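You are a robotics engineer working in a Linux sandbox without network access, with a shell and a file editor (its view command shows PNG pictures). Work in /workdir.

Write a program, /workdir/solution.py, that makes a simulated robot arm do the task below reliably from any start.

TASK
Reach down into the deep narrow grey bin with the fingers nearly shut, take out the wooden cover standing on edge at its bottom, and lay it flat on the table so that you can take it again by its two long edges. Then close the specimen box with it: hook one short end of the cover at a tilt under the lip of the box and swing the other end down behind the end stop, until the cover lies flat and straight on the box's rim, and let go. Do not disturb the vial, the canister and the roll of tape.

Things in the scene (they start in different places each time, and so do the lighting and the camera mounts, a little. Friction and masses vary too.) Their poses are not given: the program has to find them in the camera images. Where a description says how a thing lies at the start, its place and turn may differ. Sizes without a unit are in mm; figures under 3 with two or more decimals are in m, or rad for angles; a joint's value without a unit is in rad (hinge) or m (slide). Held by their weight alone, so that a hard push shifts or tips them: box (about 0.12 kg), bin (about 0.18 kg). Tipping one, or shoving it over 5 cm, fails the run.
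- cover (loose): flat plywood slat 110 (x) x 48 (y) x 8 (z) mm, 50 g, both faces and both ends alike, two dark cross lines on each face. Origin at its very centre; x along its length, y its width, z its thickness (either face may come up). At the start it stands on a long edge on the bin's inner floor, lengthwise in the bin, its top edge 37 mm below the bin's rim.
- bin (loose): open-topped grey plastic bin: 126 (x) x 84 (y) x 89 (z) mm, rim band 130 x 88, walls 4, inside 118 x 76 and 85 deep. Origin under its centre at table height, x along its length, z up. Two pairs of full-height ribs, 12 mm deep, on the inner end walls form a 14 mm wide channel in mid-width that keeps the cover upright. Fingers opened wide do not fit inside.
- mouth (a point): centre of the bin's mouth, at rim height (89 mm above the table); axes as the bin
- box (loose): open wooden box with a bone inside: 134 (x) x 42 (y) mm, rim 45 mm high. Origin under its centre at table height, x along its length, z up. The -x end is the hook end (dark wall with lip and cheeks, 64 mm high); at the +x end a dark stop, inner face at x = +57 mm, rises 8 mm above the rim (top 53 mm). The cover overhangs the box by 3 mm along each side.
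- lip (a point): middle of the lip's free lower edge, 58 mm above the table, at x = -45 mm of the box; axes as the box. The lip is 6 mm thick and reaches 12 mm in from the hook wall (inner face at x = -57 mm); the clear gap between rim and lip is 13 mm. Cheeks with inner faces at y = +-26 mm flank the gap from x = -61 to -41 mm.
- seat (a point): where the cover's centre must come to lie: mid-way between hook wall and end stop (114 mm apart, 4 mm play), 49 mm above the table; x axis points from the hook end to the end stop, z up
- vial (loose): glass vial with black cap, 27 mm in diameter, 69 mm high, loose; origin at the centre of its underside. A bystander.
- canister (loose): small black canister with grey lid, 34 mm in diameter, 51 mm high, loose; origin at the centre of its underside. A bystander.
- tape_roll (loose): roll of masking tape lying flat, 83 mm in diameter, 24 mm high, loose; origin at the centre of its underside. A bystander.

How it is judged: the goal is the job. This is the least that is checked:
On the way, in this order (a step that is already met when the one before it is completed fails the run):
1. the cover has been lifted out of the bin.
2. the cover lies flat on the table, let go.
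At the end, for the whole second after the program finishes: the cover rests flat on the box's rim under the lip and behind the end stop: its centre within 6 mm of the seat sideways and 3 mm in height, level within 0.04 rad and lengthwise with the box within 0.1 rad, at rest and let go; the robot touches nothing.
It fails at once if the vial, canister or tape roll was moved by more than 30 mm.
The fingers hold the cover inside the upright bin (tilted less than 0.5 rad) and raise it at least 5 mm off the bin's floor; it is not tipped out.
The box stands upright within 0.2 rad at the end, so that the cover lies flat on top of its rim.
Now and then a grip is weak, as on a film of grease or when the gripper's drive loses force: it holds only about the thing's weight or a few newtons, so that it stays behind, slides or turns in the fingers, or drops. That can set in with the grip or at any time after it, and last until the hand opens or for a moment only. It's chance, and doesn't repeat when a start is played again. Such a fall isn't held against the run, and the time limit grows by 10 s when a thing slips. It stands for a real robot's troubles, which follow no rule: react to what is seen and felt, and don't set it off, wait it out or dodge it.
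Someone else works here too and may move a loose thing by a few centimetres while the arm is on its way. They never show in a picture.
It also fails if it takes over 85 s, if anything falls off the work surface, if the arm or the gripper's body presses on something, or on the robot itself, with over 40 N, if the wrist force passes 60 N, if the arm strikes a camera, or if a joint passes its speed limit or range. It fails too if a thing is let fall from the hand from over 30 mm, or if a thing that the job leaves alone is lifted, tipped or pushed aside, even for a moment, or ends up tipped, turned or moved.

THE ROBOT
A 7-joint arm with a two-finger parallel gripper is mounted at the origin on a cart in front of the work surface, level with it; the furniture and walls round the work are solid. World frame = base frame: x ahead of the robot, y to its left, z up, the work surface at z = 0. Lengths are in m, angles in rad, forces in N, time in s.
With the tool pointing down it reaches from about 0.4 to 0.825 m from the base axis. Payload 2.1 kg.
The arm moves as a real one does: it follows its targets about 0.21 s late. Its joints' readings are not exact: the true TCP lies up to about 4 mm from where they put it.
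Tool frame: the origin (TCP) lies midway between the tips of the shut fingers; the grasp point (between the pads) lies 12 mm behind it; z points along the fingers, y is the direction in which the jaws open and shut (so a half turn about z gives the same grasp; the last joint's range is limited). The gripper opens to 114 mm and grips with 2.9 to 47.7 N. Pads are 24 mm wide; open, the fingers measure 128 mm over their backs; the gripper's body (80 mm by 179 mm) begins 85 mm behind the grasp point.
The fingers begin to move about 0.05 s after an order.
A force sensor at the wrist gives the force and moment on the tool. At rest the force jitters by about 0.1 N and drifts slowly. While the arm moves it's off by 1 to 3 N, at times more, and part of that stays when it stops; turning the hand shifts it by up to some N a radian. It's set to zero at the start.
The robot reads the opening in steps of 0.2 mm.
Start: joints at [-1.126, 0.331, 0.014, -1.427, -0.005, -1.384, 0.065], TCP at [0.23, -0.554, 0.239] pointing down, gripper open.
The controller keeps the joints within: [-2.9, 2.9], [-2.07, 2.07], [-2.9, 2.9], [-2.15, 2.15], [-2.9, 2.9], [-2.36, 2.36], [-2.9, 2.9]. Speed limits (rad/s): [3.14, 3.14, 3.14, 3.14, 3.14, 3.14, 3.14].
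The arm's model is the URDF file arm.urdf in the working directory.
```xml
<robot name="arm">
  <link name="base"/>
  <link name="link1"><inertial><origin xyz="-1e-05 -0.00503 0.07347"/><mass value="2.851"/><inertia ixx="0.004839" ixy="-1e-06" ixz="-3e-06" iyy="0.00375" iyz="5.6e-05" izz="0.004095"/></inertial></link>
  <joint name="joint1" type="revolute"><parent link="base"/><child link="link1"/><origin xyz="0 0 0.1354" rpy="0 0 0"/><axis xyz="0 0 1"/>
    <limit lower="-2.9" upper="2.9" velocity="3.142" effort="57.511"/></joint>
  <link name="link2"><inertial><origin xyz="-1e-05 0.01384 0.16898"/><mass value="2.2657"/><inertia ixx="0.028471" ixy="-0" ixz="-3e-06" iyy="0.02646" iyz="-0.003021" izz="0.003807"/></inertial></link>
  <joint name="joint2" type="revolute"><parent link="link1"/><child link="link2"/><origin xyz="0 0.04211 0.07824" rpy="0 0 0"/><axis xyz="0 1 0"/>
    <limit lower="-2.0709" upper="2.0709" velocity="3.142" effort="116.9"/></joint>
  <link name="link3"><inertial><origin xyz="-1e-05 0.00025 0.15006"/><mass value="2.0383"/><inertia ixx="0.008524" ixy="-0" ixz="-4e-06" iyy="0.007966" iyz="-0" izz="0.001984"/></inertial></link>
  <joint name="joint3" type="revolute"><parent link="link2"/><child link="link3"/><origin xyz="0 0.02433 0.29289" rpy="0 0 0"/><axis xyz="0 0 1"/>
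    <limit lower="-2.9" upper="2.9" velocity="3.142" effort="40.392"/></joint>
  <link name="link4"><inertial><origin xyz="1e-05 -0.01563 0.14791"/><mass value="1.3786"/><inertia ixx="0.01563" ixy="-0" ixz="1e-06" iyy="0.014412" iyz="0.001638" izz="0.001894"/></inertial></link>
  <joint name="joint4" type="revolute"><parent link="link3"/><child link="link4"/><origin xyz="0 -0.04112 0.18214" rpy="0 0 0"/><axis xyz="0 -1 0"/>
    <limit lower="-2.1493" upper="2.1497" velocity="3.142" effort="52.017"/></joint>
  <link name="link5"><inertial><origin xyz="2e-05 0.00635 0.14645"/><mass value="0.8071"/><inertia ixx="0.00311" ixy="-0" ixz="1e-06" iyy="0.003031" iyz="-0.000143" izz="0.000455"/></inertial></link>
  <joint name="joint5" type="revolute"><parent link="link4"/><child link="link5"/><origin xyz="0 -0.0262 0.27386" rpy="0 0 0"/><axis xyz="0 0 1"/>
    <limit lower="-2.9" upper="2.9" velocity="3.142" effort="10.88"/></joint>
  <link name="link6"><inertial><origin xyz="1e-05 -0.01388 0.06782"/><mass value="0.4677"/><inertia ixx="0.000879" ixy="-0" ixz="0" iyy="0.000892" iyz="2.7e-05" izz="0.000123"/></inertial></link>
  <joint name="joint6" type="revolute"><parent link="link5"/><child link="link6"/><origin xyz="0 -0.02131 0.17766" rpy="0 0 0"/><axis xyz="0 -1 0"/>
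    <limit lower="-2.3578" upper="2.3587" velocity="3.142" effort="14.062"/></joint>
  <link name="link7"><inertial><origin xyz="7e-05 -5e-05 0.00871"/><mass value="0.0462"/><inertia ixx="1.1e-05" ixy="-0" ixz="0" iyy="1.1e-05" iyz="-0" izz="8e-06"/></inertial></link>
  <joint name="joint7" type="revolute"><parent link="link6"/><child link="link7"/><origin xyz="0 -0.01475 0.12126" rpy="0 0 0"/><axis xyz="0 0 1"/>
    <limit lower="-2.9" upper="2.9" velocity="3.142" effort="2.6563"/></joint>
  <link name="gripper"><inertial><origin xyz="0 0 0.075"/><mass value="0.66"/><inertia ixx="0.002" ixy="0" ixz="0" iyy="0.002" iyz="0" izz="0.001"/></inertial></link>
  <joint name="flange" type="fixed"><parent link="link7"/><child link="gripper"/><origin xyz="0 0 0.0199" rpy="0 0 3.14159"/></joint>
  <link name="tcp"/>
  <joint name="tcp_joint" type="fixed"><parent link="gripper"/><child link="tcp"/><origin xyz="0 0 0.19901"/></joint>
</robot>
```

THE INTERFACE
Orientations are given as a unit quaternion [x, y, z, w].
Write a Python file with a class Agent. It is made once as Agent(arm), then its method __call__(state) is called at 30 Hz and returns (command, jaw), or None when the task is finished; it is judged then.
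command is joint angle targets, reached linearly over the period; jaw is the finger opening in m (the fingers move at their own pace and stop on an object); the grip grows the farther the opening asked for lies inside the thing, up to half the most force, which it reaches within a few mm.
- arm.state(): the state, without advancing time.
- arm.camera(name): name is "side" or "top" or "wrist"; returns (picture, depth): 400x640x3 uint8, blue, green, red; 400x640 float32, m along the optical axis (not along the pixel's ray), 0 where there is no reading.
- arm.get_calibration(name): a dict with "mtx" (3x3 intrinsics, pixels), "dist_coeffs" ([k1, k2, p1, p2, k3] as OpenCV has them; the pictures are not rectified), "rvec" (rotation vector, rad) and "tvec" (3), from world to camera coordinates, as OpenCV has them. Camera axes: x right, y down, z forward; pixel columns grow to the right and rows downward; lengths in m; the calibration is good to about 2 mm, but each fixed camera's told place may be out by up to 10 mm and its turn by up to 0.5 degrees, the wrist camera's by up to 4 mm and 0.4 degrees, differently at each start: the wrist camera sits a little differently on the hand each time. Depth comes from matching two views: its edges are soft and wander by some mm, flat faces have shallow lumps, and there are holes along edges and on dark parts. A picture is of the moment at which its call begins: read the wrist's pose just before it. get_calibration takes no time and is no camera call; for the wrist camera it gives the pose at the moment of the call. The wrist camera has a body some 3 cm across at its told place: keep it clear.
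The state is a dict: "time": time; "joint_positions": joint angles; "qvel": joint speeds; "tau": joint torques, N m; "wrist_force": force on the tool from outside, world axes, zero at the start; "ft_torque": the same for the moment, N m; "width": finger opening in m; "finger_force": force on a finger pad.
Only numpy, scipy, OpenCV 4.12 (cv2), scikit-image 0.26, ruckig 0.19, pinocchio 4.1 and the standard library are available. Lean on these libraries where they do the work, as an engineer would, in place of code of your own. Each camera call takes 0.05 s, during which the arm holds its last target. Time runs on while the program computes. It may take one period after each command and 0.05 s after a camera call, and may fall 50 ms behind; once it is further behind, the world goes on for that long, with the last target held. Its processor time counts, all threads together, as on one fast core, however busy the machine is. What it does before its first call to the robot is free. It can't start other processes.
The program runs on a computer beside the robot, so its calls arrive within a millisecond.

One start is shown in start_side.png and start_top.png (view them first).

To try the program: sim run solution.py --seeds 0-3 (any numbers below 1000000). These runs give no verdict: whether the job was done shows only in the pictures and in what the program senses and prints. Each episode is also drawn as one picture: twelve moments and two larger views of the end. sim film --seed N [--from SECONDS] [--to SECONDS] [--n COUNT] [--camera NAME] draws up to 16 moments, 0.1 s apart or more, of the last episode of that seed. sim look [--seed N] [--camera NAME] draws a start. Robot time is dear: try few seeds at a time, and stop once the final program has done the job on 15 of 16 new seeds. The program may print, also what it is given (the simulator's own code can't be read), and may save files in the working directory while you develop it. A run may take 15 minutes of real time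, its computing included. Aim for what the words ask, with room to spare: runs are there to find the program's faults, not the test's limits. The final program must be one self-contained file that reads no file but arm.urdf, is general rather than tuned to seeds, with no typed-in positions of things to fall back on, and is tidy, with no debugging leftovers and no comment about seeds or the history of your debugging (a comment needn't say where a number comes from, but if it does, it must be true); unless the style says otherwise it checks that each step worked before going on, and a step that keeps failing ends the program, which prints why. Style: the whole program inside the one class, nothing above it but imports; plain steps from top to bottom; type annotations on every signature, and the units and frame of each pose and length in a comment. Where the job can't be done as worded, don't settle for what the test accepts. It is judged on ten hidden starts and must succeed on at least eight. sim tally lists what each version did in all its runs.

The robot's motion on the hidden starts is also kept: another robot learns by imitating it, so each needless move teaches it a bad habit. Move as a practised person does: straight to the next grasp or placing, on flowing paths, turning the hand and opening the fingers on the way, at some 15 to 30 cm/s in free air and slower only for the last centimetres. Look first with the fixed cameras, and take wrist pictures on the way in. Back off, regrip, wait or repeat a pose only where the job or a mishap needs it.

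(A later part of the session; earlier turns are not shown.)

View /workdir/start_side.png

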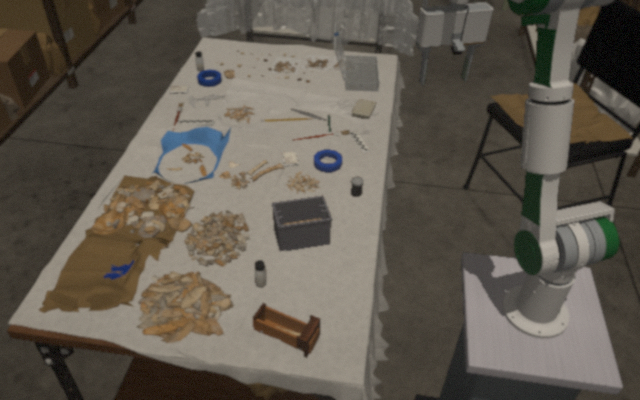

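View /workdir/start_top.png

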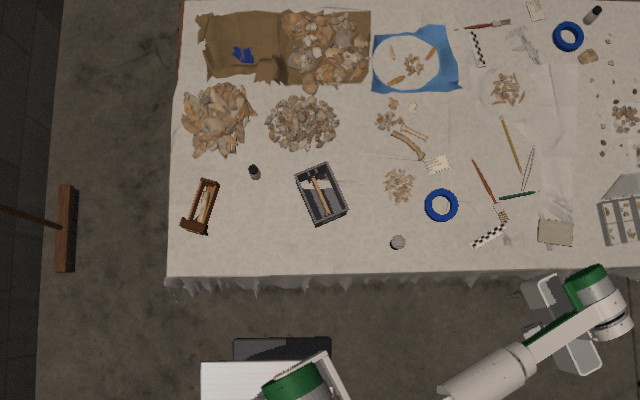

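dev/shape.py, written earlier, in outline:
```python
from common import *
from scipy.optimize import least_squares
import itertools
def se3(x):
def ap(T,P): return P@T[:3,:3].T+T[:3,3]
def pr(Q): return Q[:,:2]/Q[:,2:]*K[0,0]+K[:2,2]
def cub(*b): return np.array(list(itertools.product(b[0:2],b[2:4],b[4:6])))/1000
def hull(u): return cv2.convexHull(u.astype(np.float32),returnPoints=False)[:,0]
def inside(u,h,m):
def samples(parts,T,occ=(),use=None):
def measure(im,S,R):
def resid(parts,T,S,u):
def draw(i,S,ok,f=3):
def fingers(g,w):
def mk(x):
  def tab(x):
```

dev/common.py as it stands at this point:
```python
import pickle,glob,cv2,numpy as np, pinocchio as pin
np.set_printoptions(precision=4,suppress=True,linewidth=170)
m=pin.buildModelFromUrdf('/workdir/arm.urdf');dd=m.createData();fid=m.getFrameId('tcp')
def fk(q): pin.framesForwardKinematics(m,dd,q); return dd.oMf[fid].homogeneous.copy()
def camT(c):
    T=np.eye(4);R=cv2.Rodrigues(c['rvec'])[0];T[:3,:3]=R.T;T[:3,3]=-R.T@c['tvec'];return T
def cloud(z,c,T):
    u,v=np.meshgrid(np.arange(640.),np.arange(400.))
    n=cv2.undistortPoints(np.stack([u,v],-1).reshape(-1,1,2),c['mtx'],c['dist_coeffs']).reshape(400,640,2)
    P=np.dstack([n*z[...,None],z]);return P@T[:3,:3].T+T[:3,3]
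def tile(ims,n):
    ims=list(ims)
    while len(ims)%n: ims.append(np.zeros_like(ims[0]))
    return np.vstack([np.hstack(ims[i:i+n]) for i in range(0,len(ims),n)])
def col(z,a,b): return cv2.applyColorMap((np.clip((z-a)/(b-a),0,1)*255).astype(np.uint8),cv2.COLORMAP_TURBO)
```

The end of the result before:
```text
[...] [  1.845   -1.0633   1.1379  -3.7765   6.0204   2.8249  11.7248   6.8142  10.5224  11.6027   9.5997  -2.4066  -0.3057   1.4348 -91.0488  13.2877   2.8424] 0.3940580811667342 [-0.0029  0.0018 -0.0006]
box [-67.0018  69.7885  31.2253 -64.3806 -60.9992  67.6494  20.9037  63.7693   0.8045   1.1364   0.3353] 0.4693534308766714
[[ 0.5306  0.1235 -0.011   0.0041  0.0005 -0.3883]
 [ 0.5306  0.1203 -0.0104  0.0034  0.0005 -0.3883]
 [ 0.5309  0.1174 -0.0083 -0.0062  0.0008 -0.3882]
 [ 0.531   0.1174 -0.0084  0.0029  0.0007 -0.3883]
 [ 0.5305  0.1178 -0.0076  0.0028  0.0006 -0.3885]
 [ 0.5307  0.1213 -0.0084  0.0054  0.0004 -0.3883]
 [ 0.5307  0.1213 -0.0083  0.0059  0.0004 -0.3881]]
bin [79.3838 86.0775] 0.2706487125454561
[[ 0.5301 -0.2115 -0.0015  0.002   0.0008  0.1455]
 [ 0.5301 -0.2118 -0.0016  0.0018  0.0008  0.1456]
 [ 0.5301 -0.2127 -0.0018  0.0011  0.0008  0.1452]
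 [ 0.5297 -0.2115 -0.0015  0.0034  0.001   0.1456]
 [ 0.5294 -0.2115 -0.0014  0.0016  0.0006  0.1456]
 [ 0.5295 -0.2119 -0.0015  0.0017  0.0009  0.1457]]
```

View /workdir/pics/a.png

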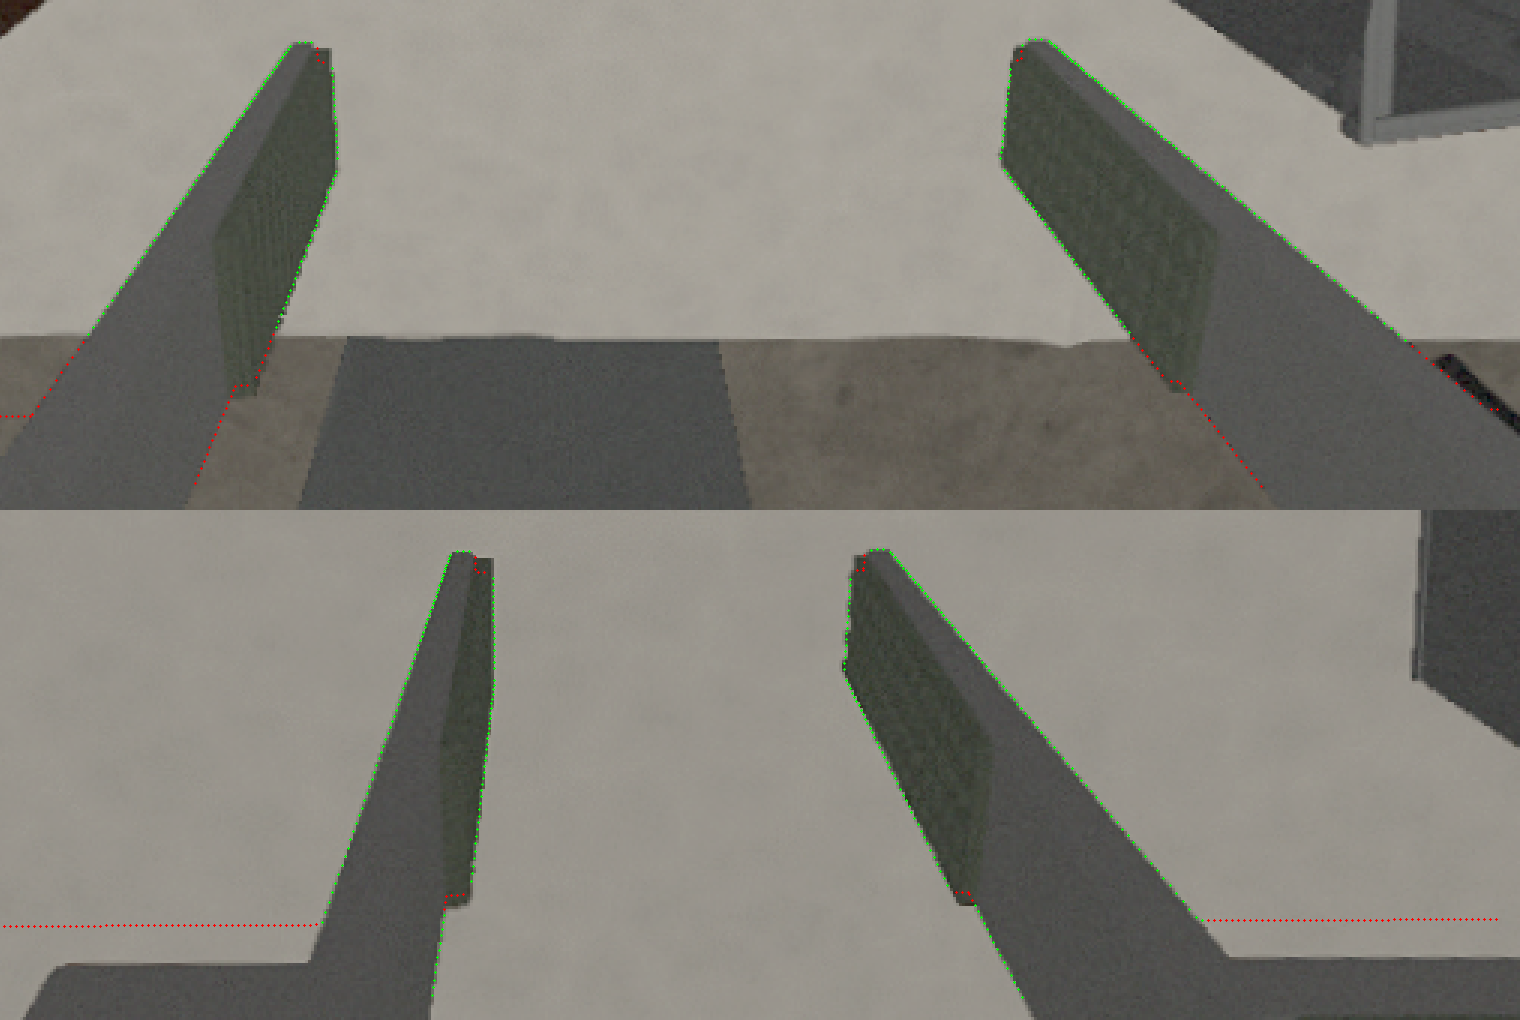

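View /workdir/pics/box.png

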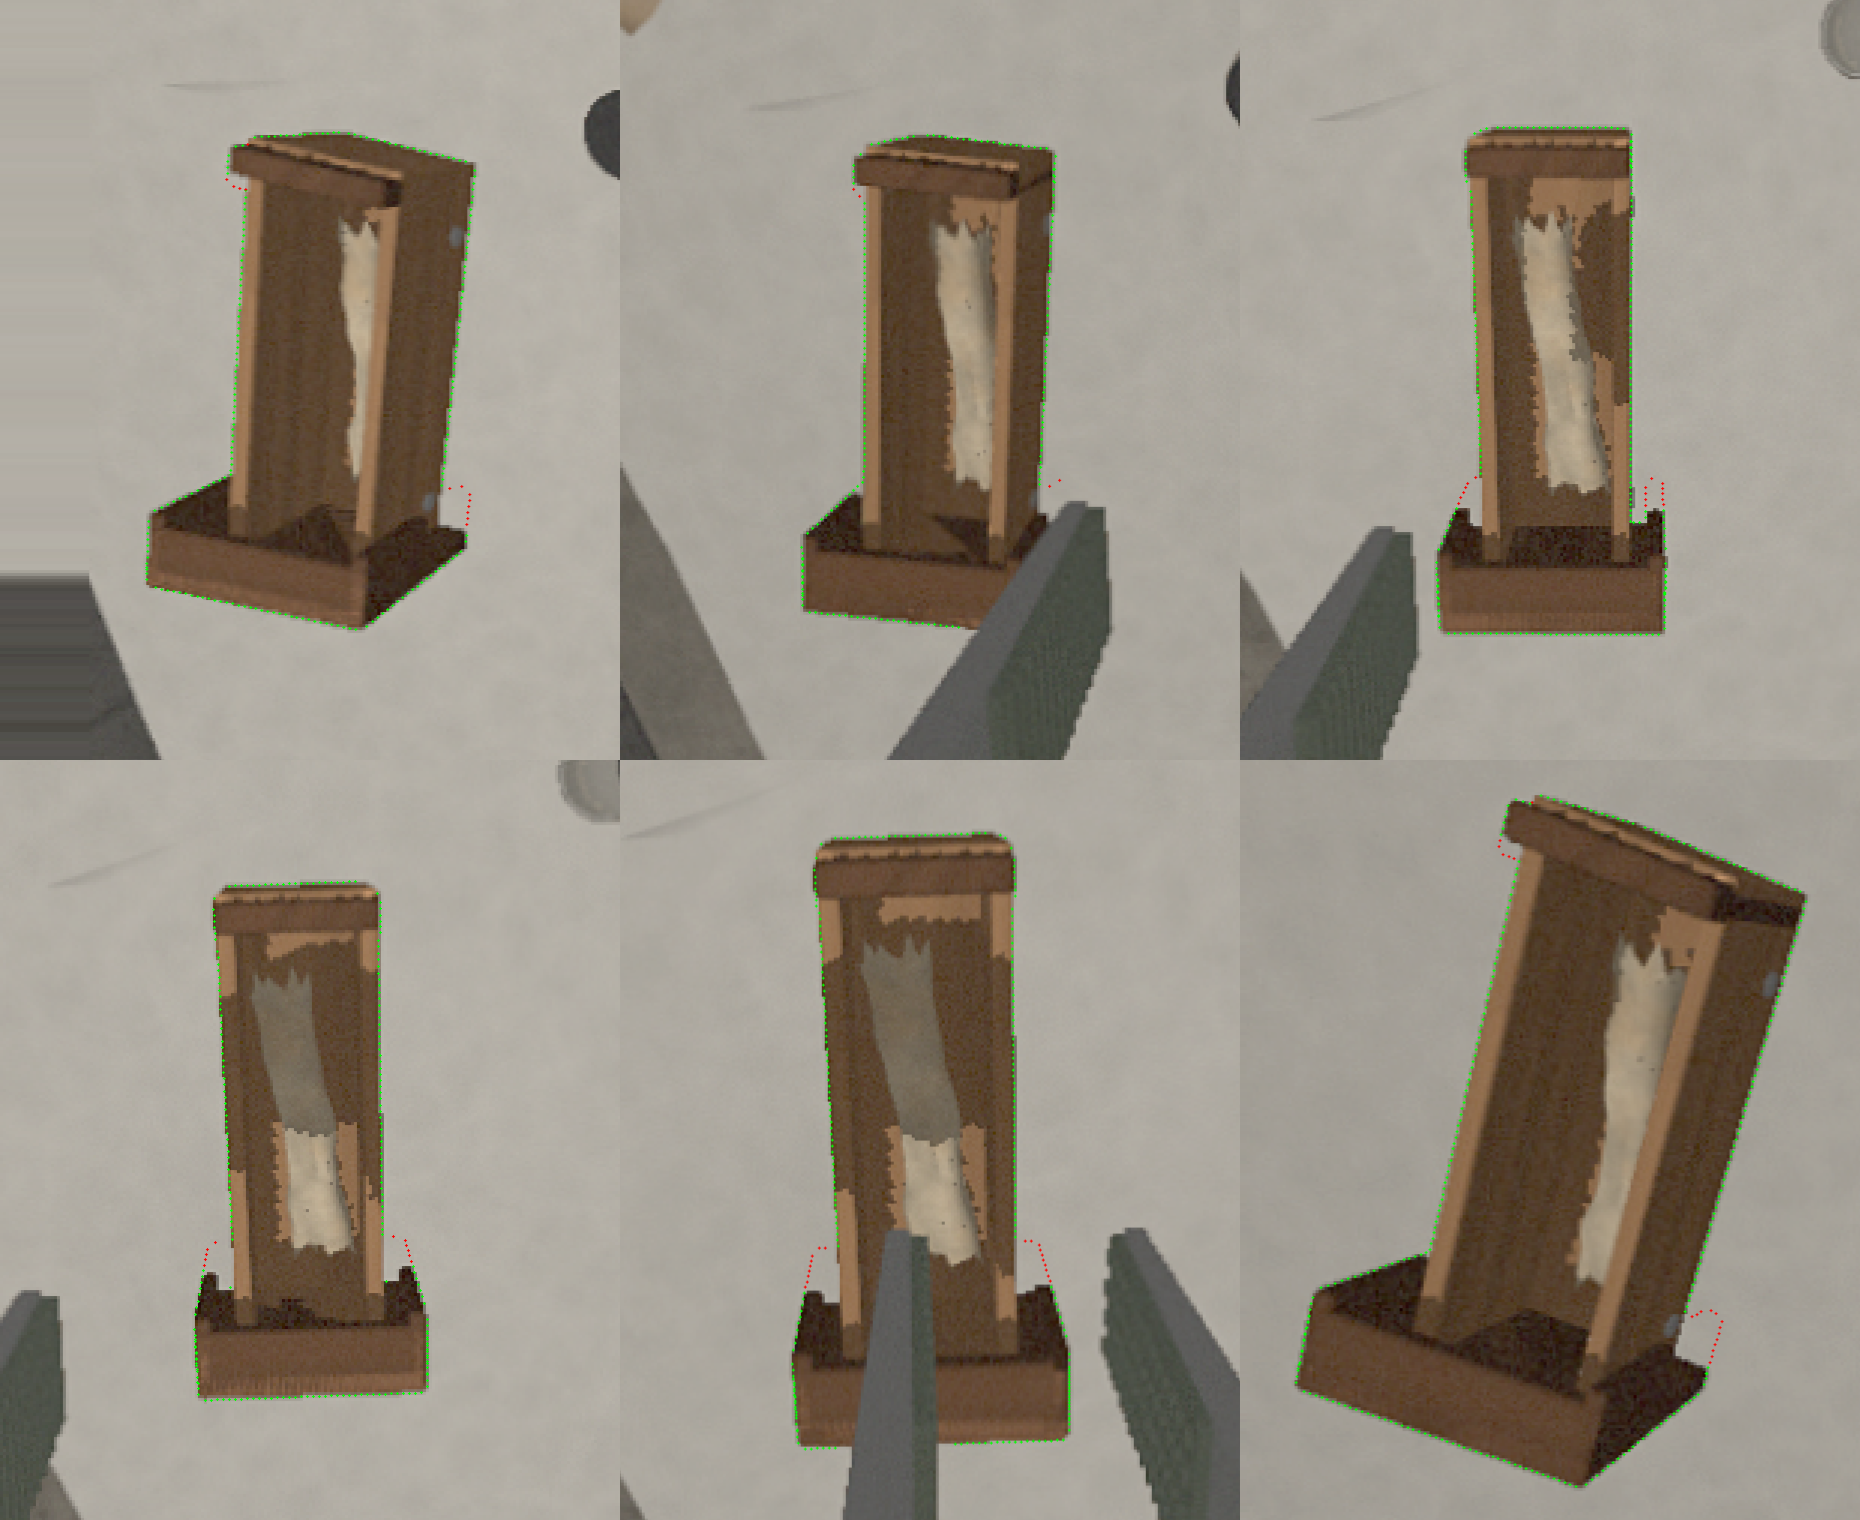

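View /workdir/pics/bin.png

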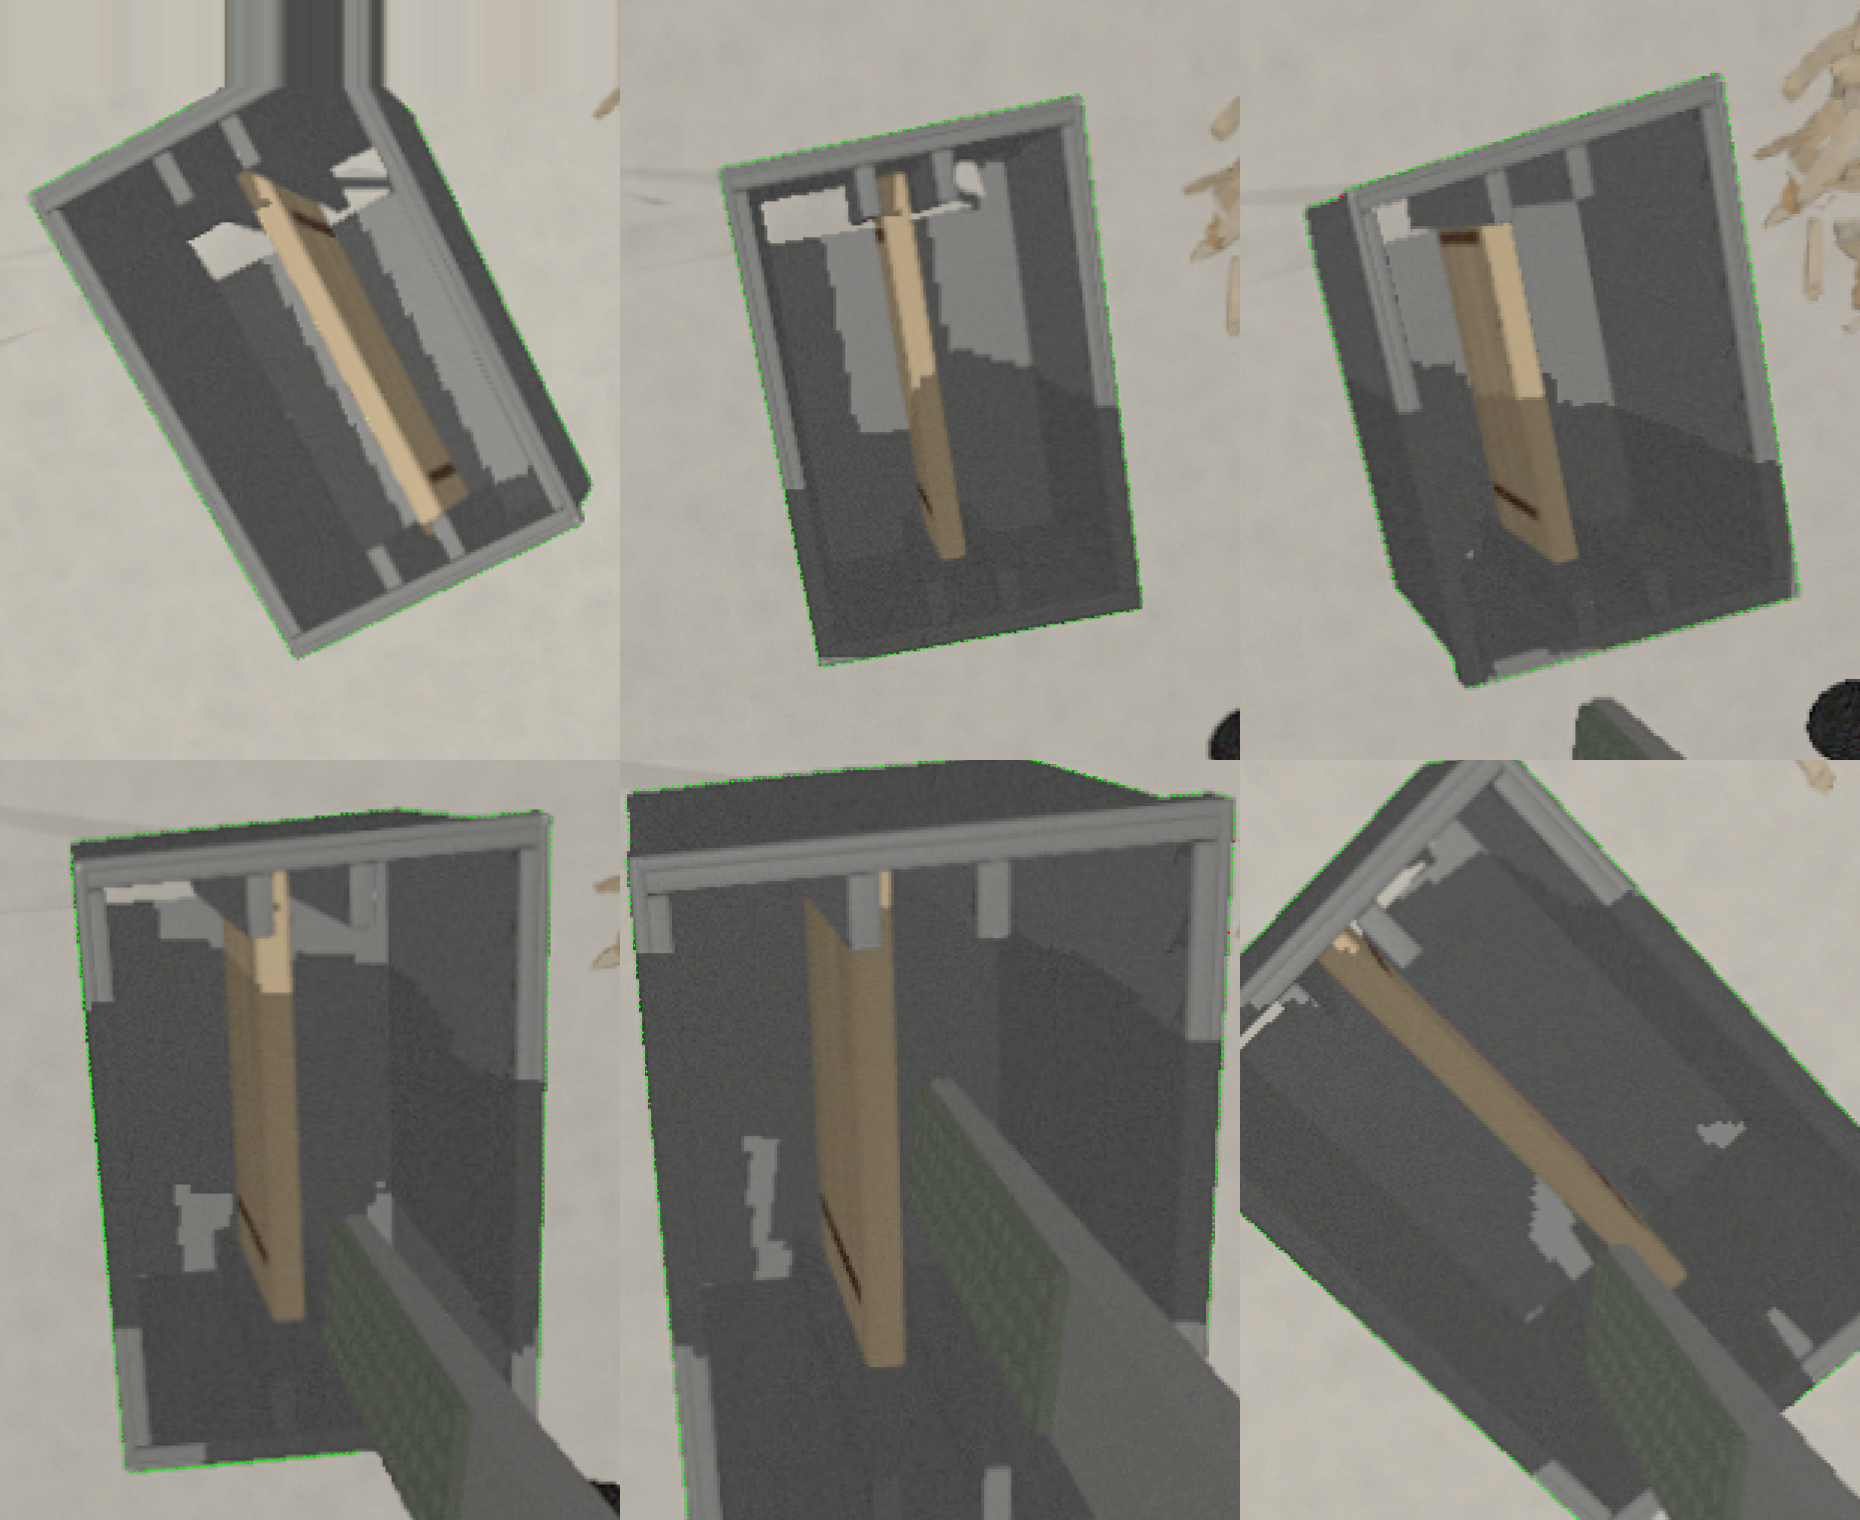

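```bash
cd /workdir; cat > dev/shape2.py <<'E'
from shape import *
X=np.load('data/X0.npy');fx=np.load('data/fx.npy')
def box(g):
    x1,hy,hx,sx,sy,top,sz,cz,hz,wy,by,s0,cx=g
    return [cub(-60,x1,-by,by,0,45),cub(hx,-57,-wy,wy,hz,top),cub(-57,-45,-26,26,58,top),cub(hx,cx,26,hy,cz,top),cub(hx,cx,-hy,-26,cz,top),cub(s0,sx,-sy,sy,sz,53)]
def cam(i): return np.linalg.inv(pics[i]['T']@X)
def tz(i,xy):
    p=pics[i];P=cloud(p['z'],c,p['T']@X);ok=(p['z']>0)&(abs(P[...,2])<.005)&(np.linalg.norm(P[...,:2]-xy,axis=-1)<.11);return np.median(P[ok][:,2])
print([tz(i,[.53,-.21]) for i in [3,4,5,21,22,25]])
for name,model,g0,p0,ids in[('box',box,[67,30,-61,63,22,64,0,30,0,30,21,57,-41],[.53,.117,-.0015,0,0,-.388],[5,6,7,8,9,12,15,18,26])]:
  g=np.array(g0,float);poses=np.array([p0]*len(ids));p0=np.array(p0);Z=np.array([tz(i,p0[:2]) for i in ids]);print(Z)
  def occ(i):
    U=[pr(ap(np.linalg.inv(X),f)) for f in fingers(fx[6:],pics[i]['s']['width'])];return [u[hull(u)] for u in U]
  for it,R in enumerate([12,10,8,8,8,8,6,5,4,3,3,3]):
    obs=[]
    for i,p in zip(ids,poses):
        S=samples(model(g),cam(i)@se3(p),occ(i));u,ok=measure(IM[i],S,R);obs.append((i,S[ok],u[ok]))
    def res(x):
        gg=x[:len(g)];pp=x[len(g):].reshape(-1,6)/1000
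        return np.r_[np.concatenate([resid(model(gg),cam(i)@se3(p),S,u) for (i,S,u),p in zip(obs,pp)]),(gg-g0)/(np.array([3,3,3,3,3,.3,10,10,10,3,1,.3,.3]) if it>2 else .01),((pp-pp.mean(0))/.001).ravel(),(pp[:,2]-Z+.001)/.00005,(pp[:,3:5]/.002).ravel()]
    o=least_squares(res,np.r_[g,poses.ravel()*1000],loss='soft_l1',f_scale=.5,max_nfev=15);g=o.x[:len(g)];poses=o.x[len(g):].reshape(-1,6)/1000
  print(name,g,o.fun.std());print(poses)
  ims=[]
  for i,p in zip(ids,poses):
    S=samples(model(g),cam(i)@se3(p),occ(i));u,ok=measure(IM[i],S,3);im=draw(i,S,ok);cx,cy=(S[:,4:6].min(0)+S[:,4:6].max(0))*1.5
    for P in model(g):
        u=(pr(ap(cam(i)@se3(p),P))+.5)*3-.5
        for a in range(8):
            for b in (1,2,4):
                if not a&b: cv2.line(im,tuple(u[a].round().astype(int)),tuple(u[a|b].round().astype(int)),(255,200,0),1)
    ims.append(cv2.getRectSubPix(im,(620,900),(cx,cy)))
  cv2.imwrite(f'pics/{name}.png',tile([ims[k] for k in (0,3,4,5,7,8)],3))
E
python3 dev/shape2.py
```

View /workdir/pics/box.png

```text
[np.float64(-0.0010372867237276595), np.float64(-0.0009614960031724684), np.float64(-0.0009047219468614198), np.float64(-0.0008524468477268121), np.float64(-0.0007292107267148351), np.float64(-0.00044656388595087915)]
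[-0.001  -0.0008 -0.0005 -0.0003 -0.0001 -0.0006 -0.0006 -0.0005 -0.0009]
box [ 67.0607  30.5238 -63.9359  64.9199  20.2468  62.6443   0.3873  29.21     0.9734  30.5306  20.2829  57.6381 -41.0446] 0.4768688859528889
[[ 0.5329  0.1171 -0.0021  0.0014  0.0002 -0.389 ]
 [ 0.5331  0.1164 -0.0018  0.0009  0.0001 -0.389 ]
 [ 0.5333  0.1158 -0.0015 -0.0089  0.0001 -0.3883]
 [ 0.5336  0.1162 -0.0013  0.0006  0.0001 -0.3886]
 [ 0.5332  0.1166 -0.0011  0.0006  0.0001 -0.3887]
 [ 0.5325  0.1172 -0.0016  0.0039  0.     -0.3892]
 [ 0.5325  0.1172 -0.0016  0.0043 -0.     -0.3889]
 [ 0.5319  0.1179 -0.0014  0.001  -0.0002 -0.3862]
 [ 0.532   0.1193 -0.0019  0.0008  0.0003 -0.3896]]
```

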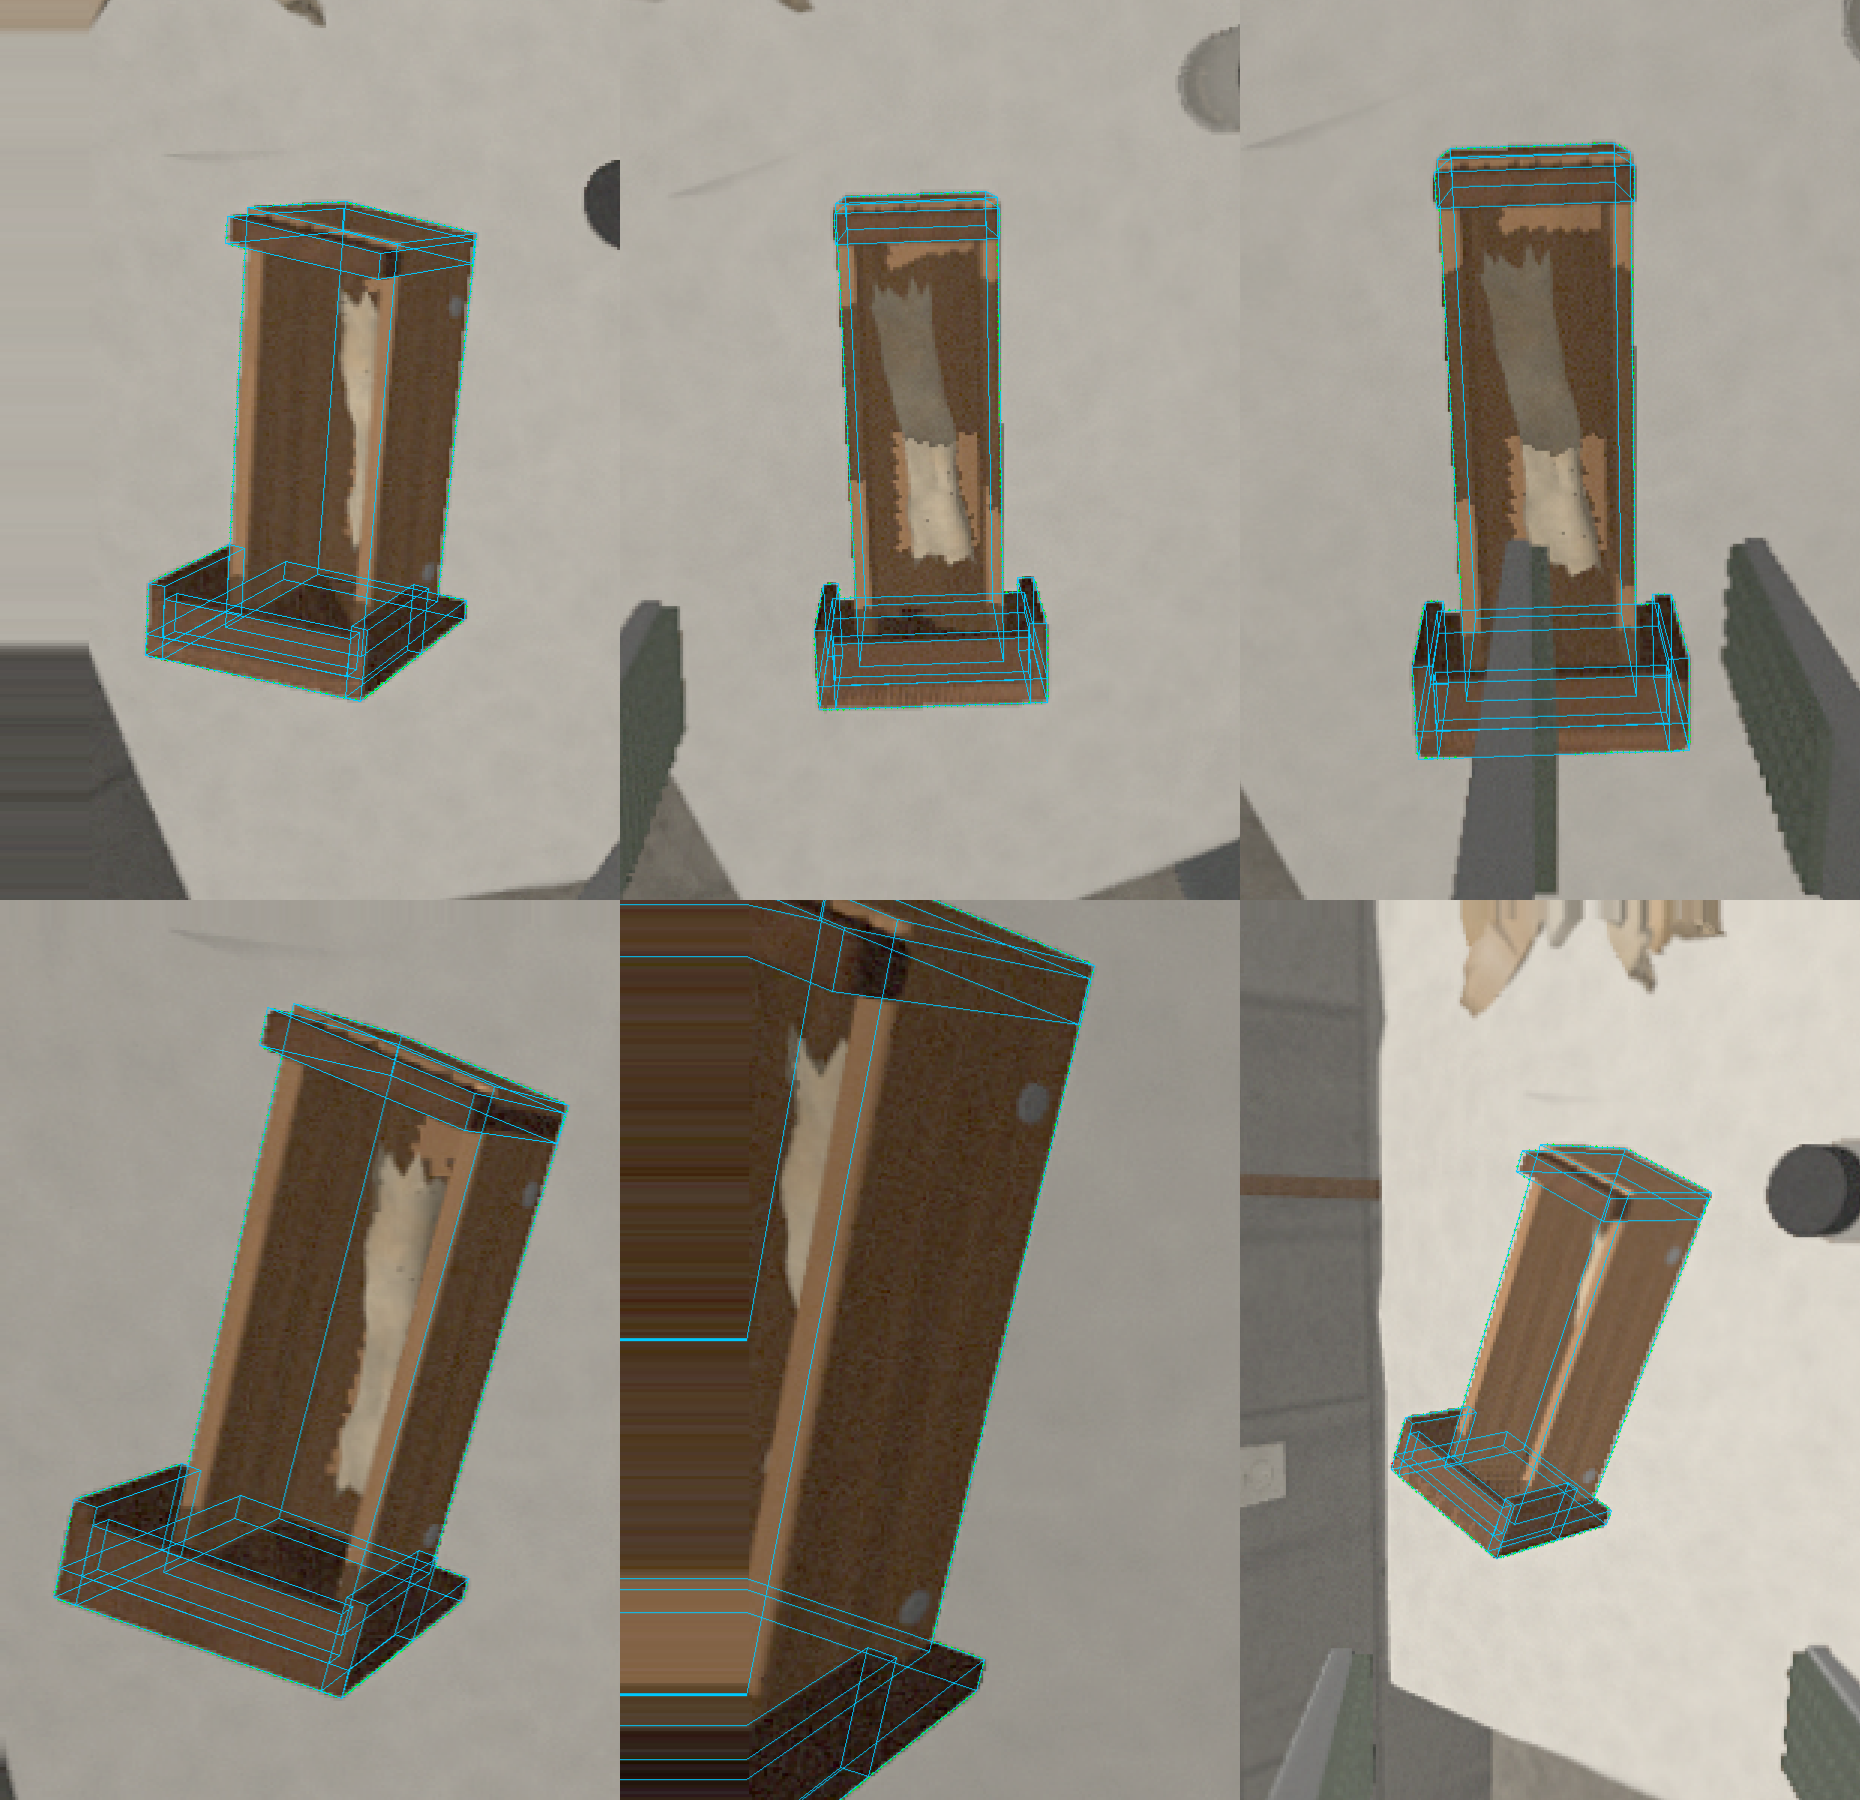

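```bash
cd /workdir; cat > dev/v7.py <<'E'
from common import *
log,pics=pickle.load(open('data/ex.pkl','rb'))
def s(i,u,v,name,cl):
    im=pics[i]['im'].astype(float);c=im[v-1:v+2,u-1:u+2].mean((0,1));w=im[cl[1]-9:cl[1]+9,cl[0]-9:cl[0]+9].mean((0,1));r=c/w
    print(name,c.round(),w.round(),(r[:2]/r[2]).round(2),r[2].round(2))
s(22,410,260,'cover shade top',(200,100));s(22,397,240,'cover side',(200,100));s(21,398,150,'cover lit',(200,100));s(4,355,95,'cover lit',(200,150));s(5,432,130,'cover side',(300,150))
s(9,300,250,'box rim lit',(200,250));s(9,350,180,'box shade',(200,250));s(9,350,300,'hook',(200,250));s(9,326,230,'bone',(200,250));s(9,320,180,'bone shade',(200,250));s(12,80,130,'rim lit',(250,150))
ims=[]
for f in sorted(glob.glob('data/g*.pkl')):
    d=pickle.load(open(f,'rb'));im=d['top'][0][0].astype(float);w=np.median(im[245:265,250:380].reshape(-1,3),0);r=cv2.blur(im,(2,2))/w
    w2=np.median(d['wrist'][0][0][150:250,100:160].reshape(-1,3),0);print(w,w2)
    sub=r[160:250,170:400];g=sub[...,1]/sub[...,2];b=sub[...,0]/sub[...,2]
    ims.append(cv2.resize(np.hstack([im[160:250,170:400].astype(np.uint8),col(g,.5,1.),col(b,.3,.8)]),None,fx=2.5,fy=2.5,interpolation=cv2.INTER_NEAREST))
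cv2.imwrite('pics/a.png',np.vstack(ims))
E
python3 dev/v7.py
```

View /workdir/pics/a.png

```text
cover shade top [42. 61. 74.] [130. 142. 148.] [0.64 0.86] 0.5
cover side [36. 53. 63.] [130. 142. 148.] [0.65 0.87] 0.43
cover lit [ 75. 103. 122.] [126. 137. 143.] [0.7  0.88] 0.85
cover lit [ 62.  87. 103.] [129. 140. 147.] [0.68 0.88] 0.7
cover side [50. 63. 73.] [130. 142. 149.] [0.78 0.91] 0.49
box rim lit [ 42.  71. 110.] [117. 128. 134.] [0.43 0.67] 0.82
box shade [18. 32. 51.] [117. 128. 134.] [0.41 0.66] 0.38
hook [20. 34. 56.] [117. 128. 134.] [0.41 0.63] 0.42
bone [ 90. 118. 137.] [117. 128. 134.] [0.75 0.9 ] 1.02
bone shade [44. 59. 70.] [117. 128. 134.] [0.71 0.88] 0.52
rim lit [106. 116. 121.] [108. 118. 123.] [1. 1.] 0.98
[158. 169. 181.] [197. 218. 225.]
[154. 167. 179.] [175. 191. 199.]
[157. 173. 181.] [190. 211. 218.]
[143. 163. 174.] [182. 211. 226.]
[168. 167. 168.] [207. 207. 205.]
[169. 164. 165.] [226. 227. 224.]
[146. 146. 150.] [189. 193. 193.]
[145. 146. 148.] [195. 202. 203.]
```

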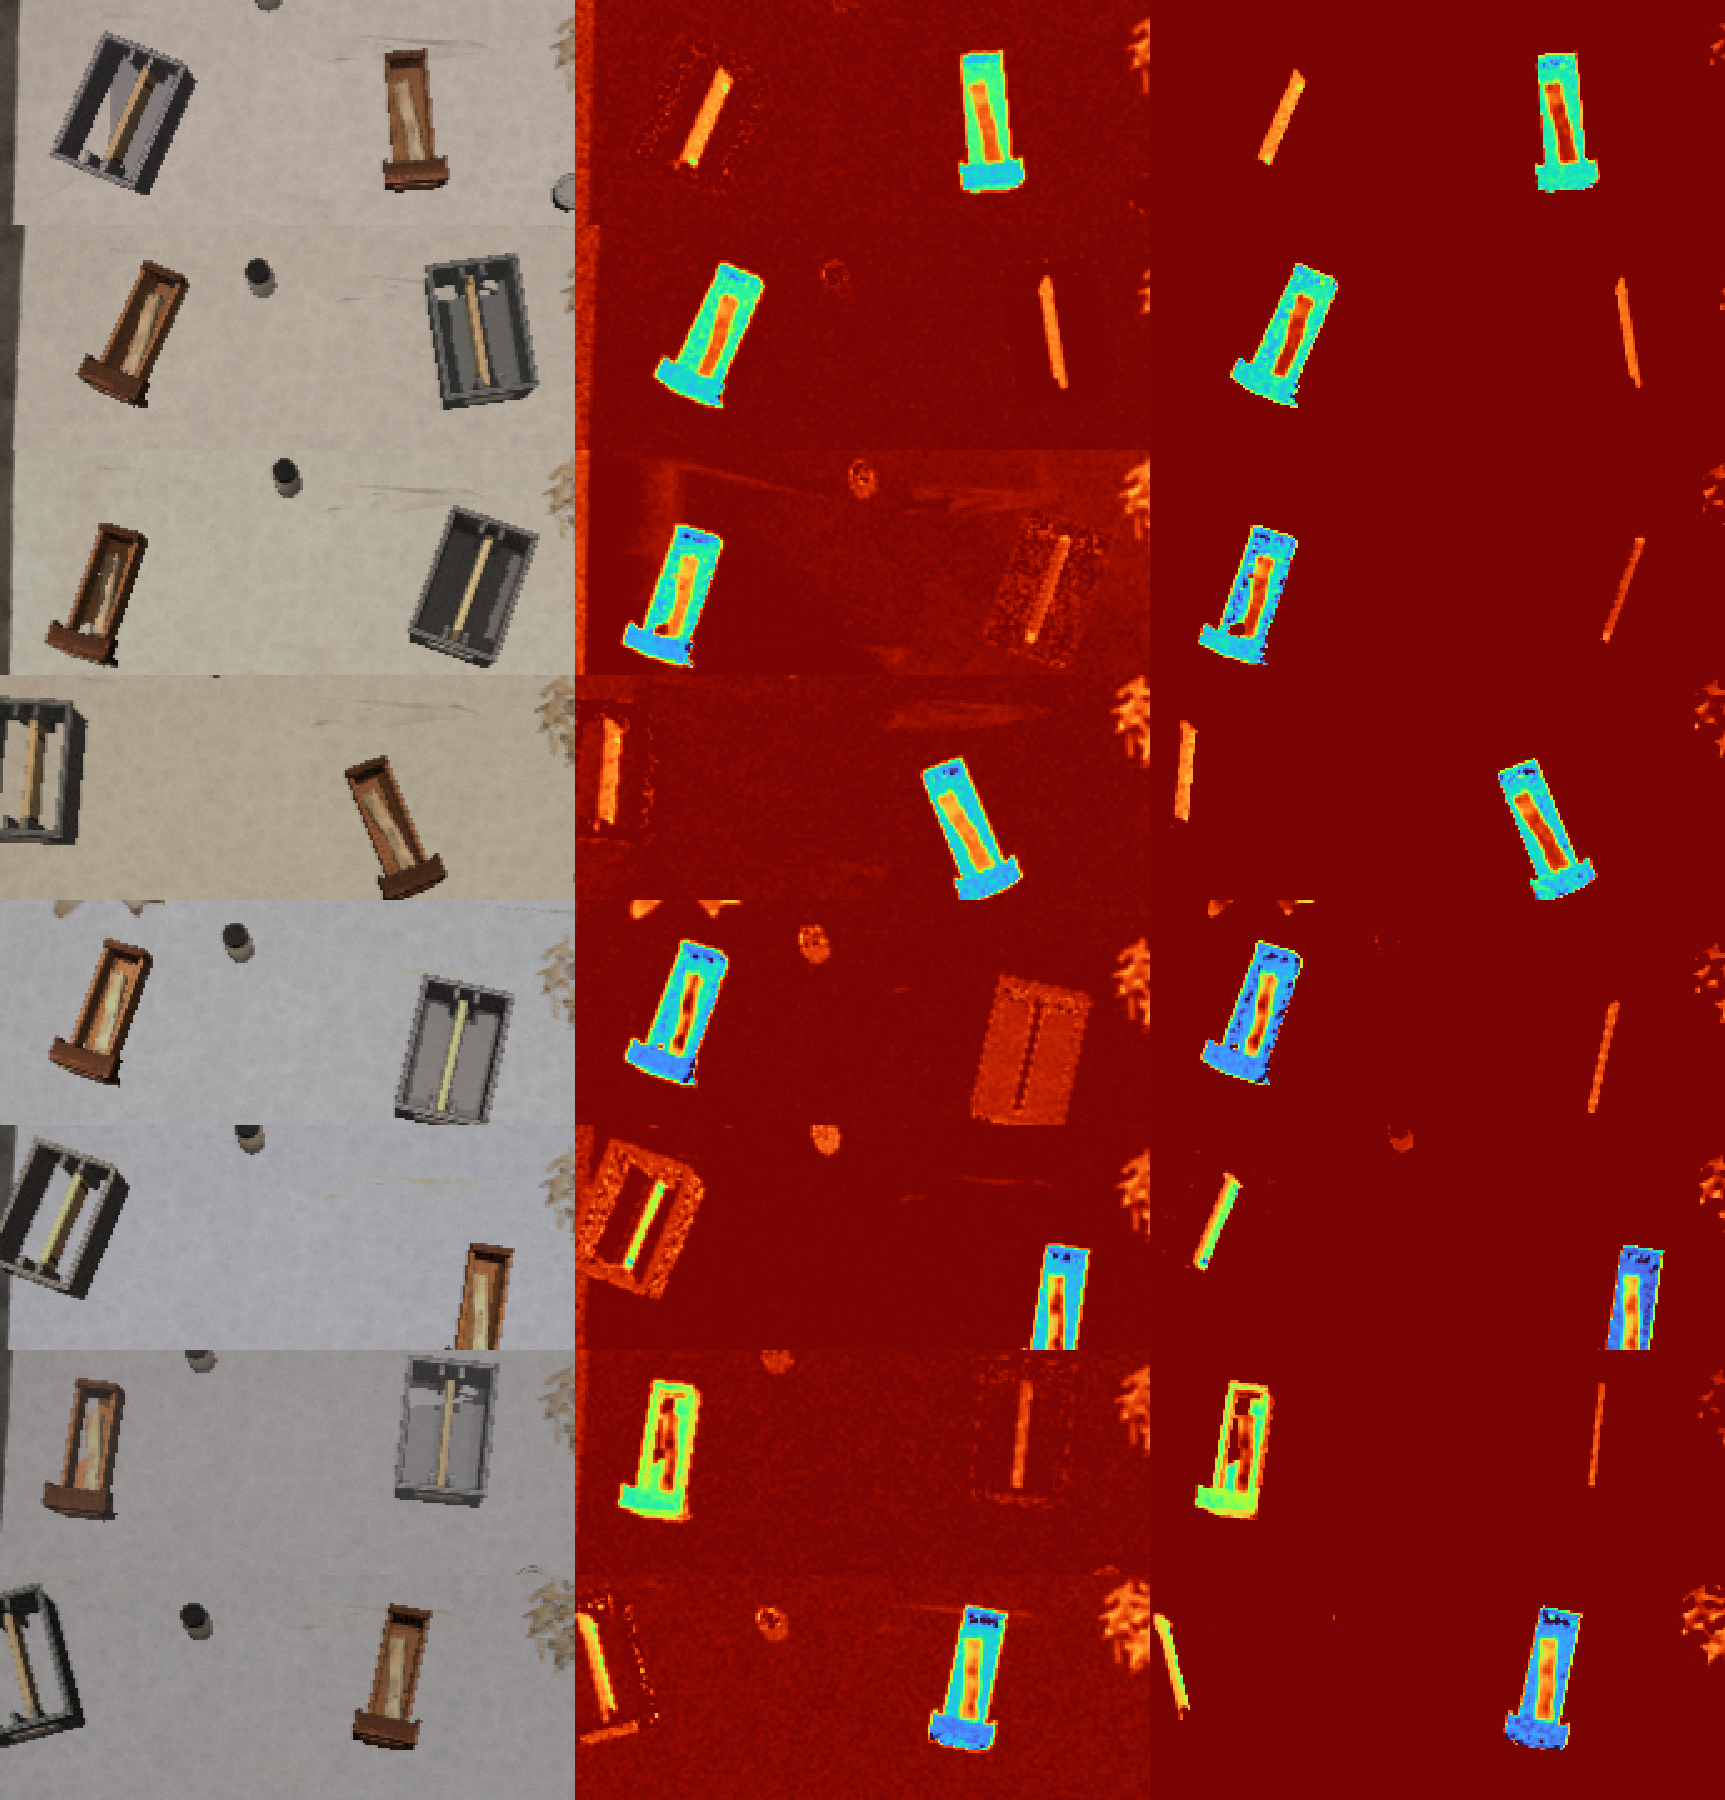

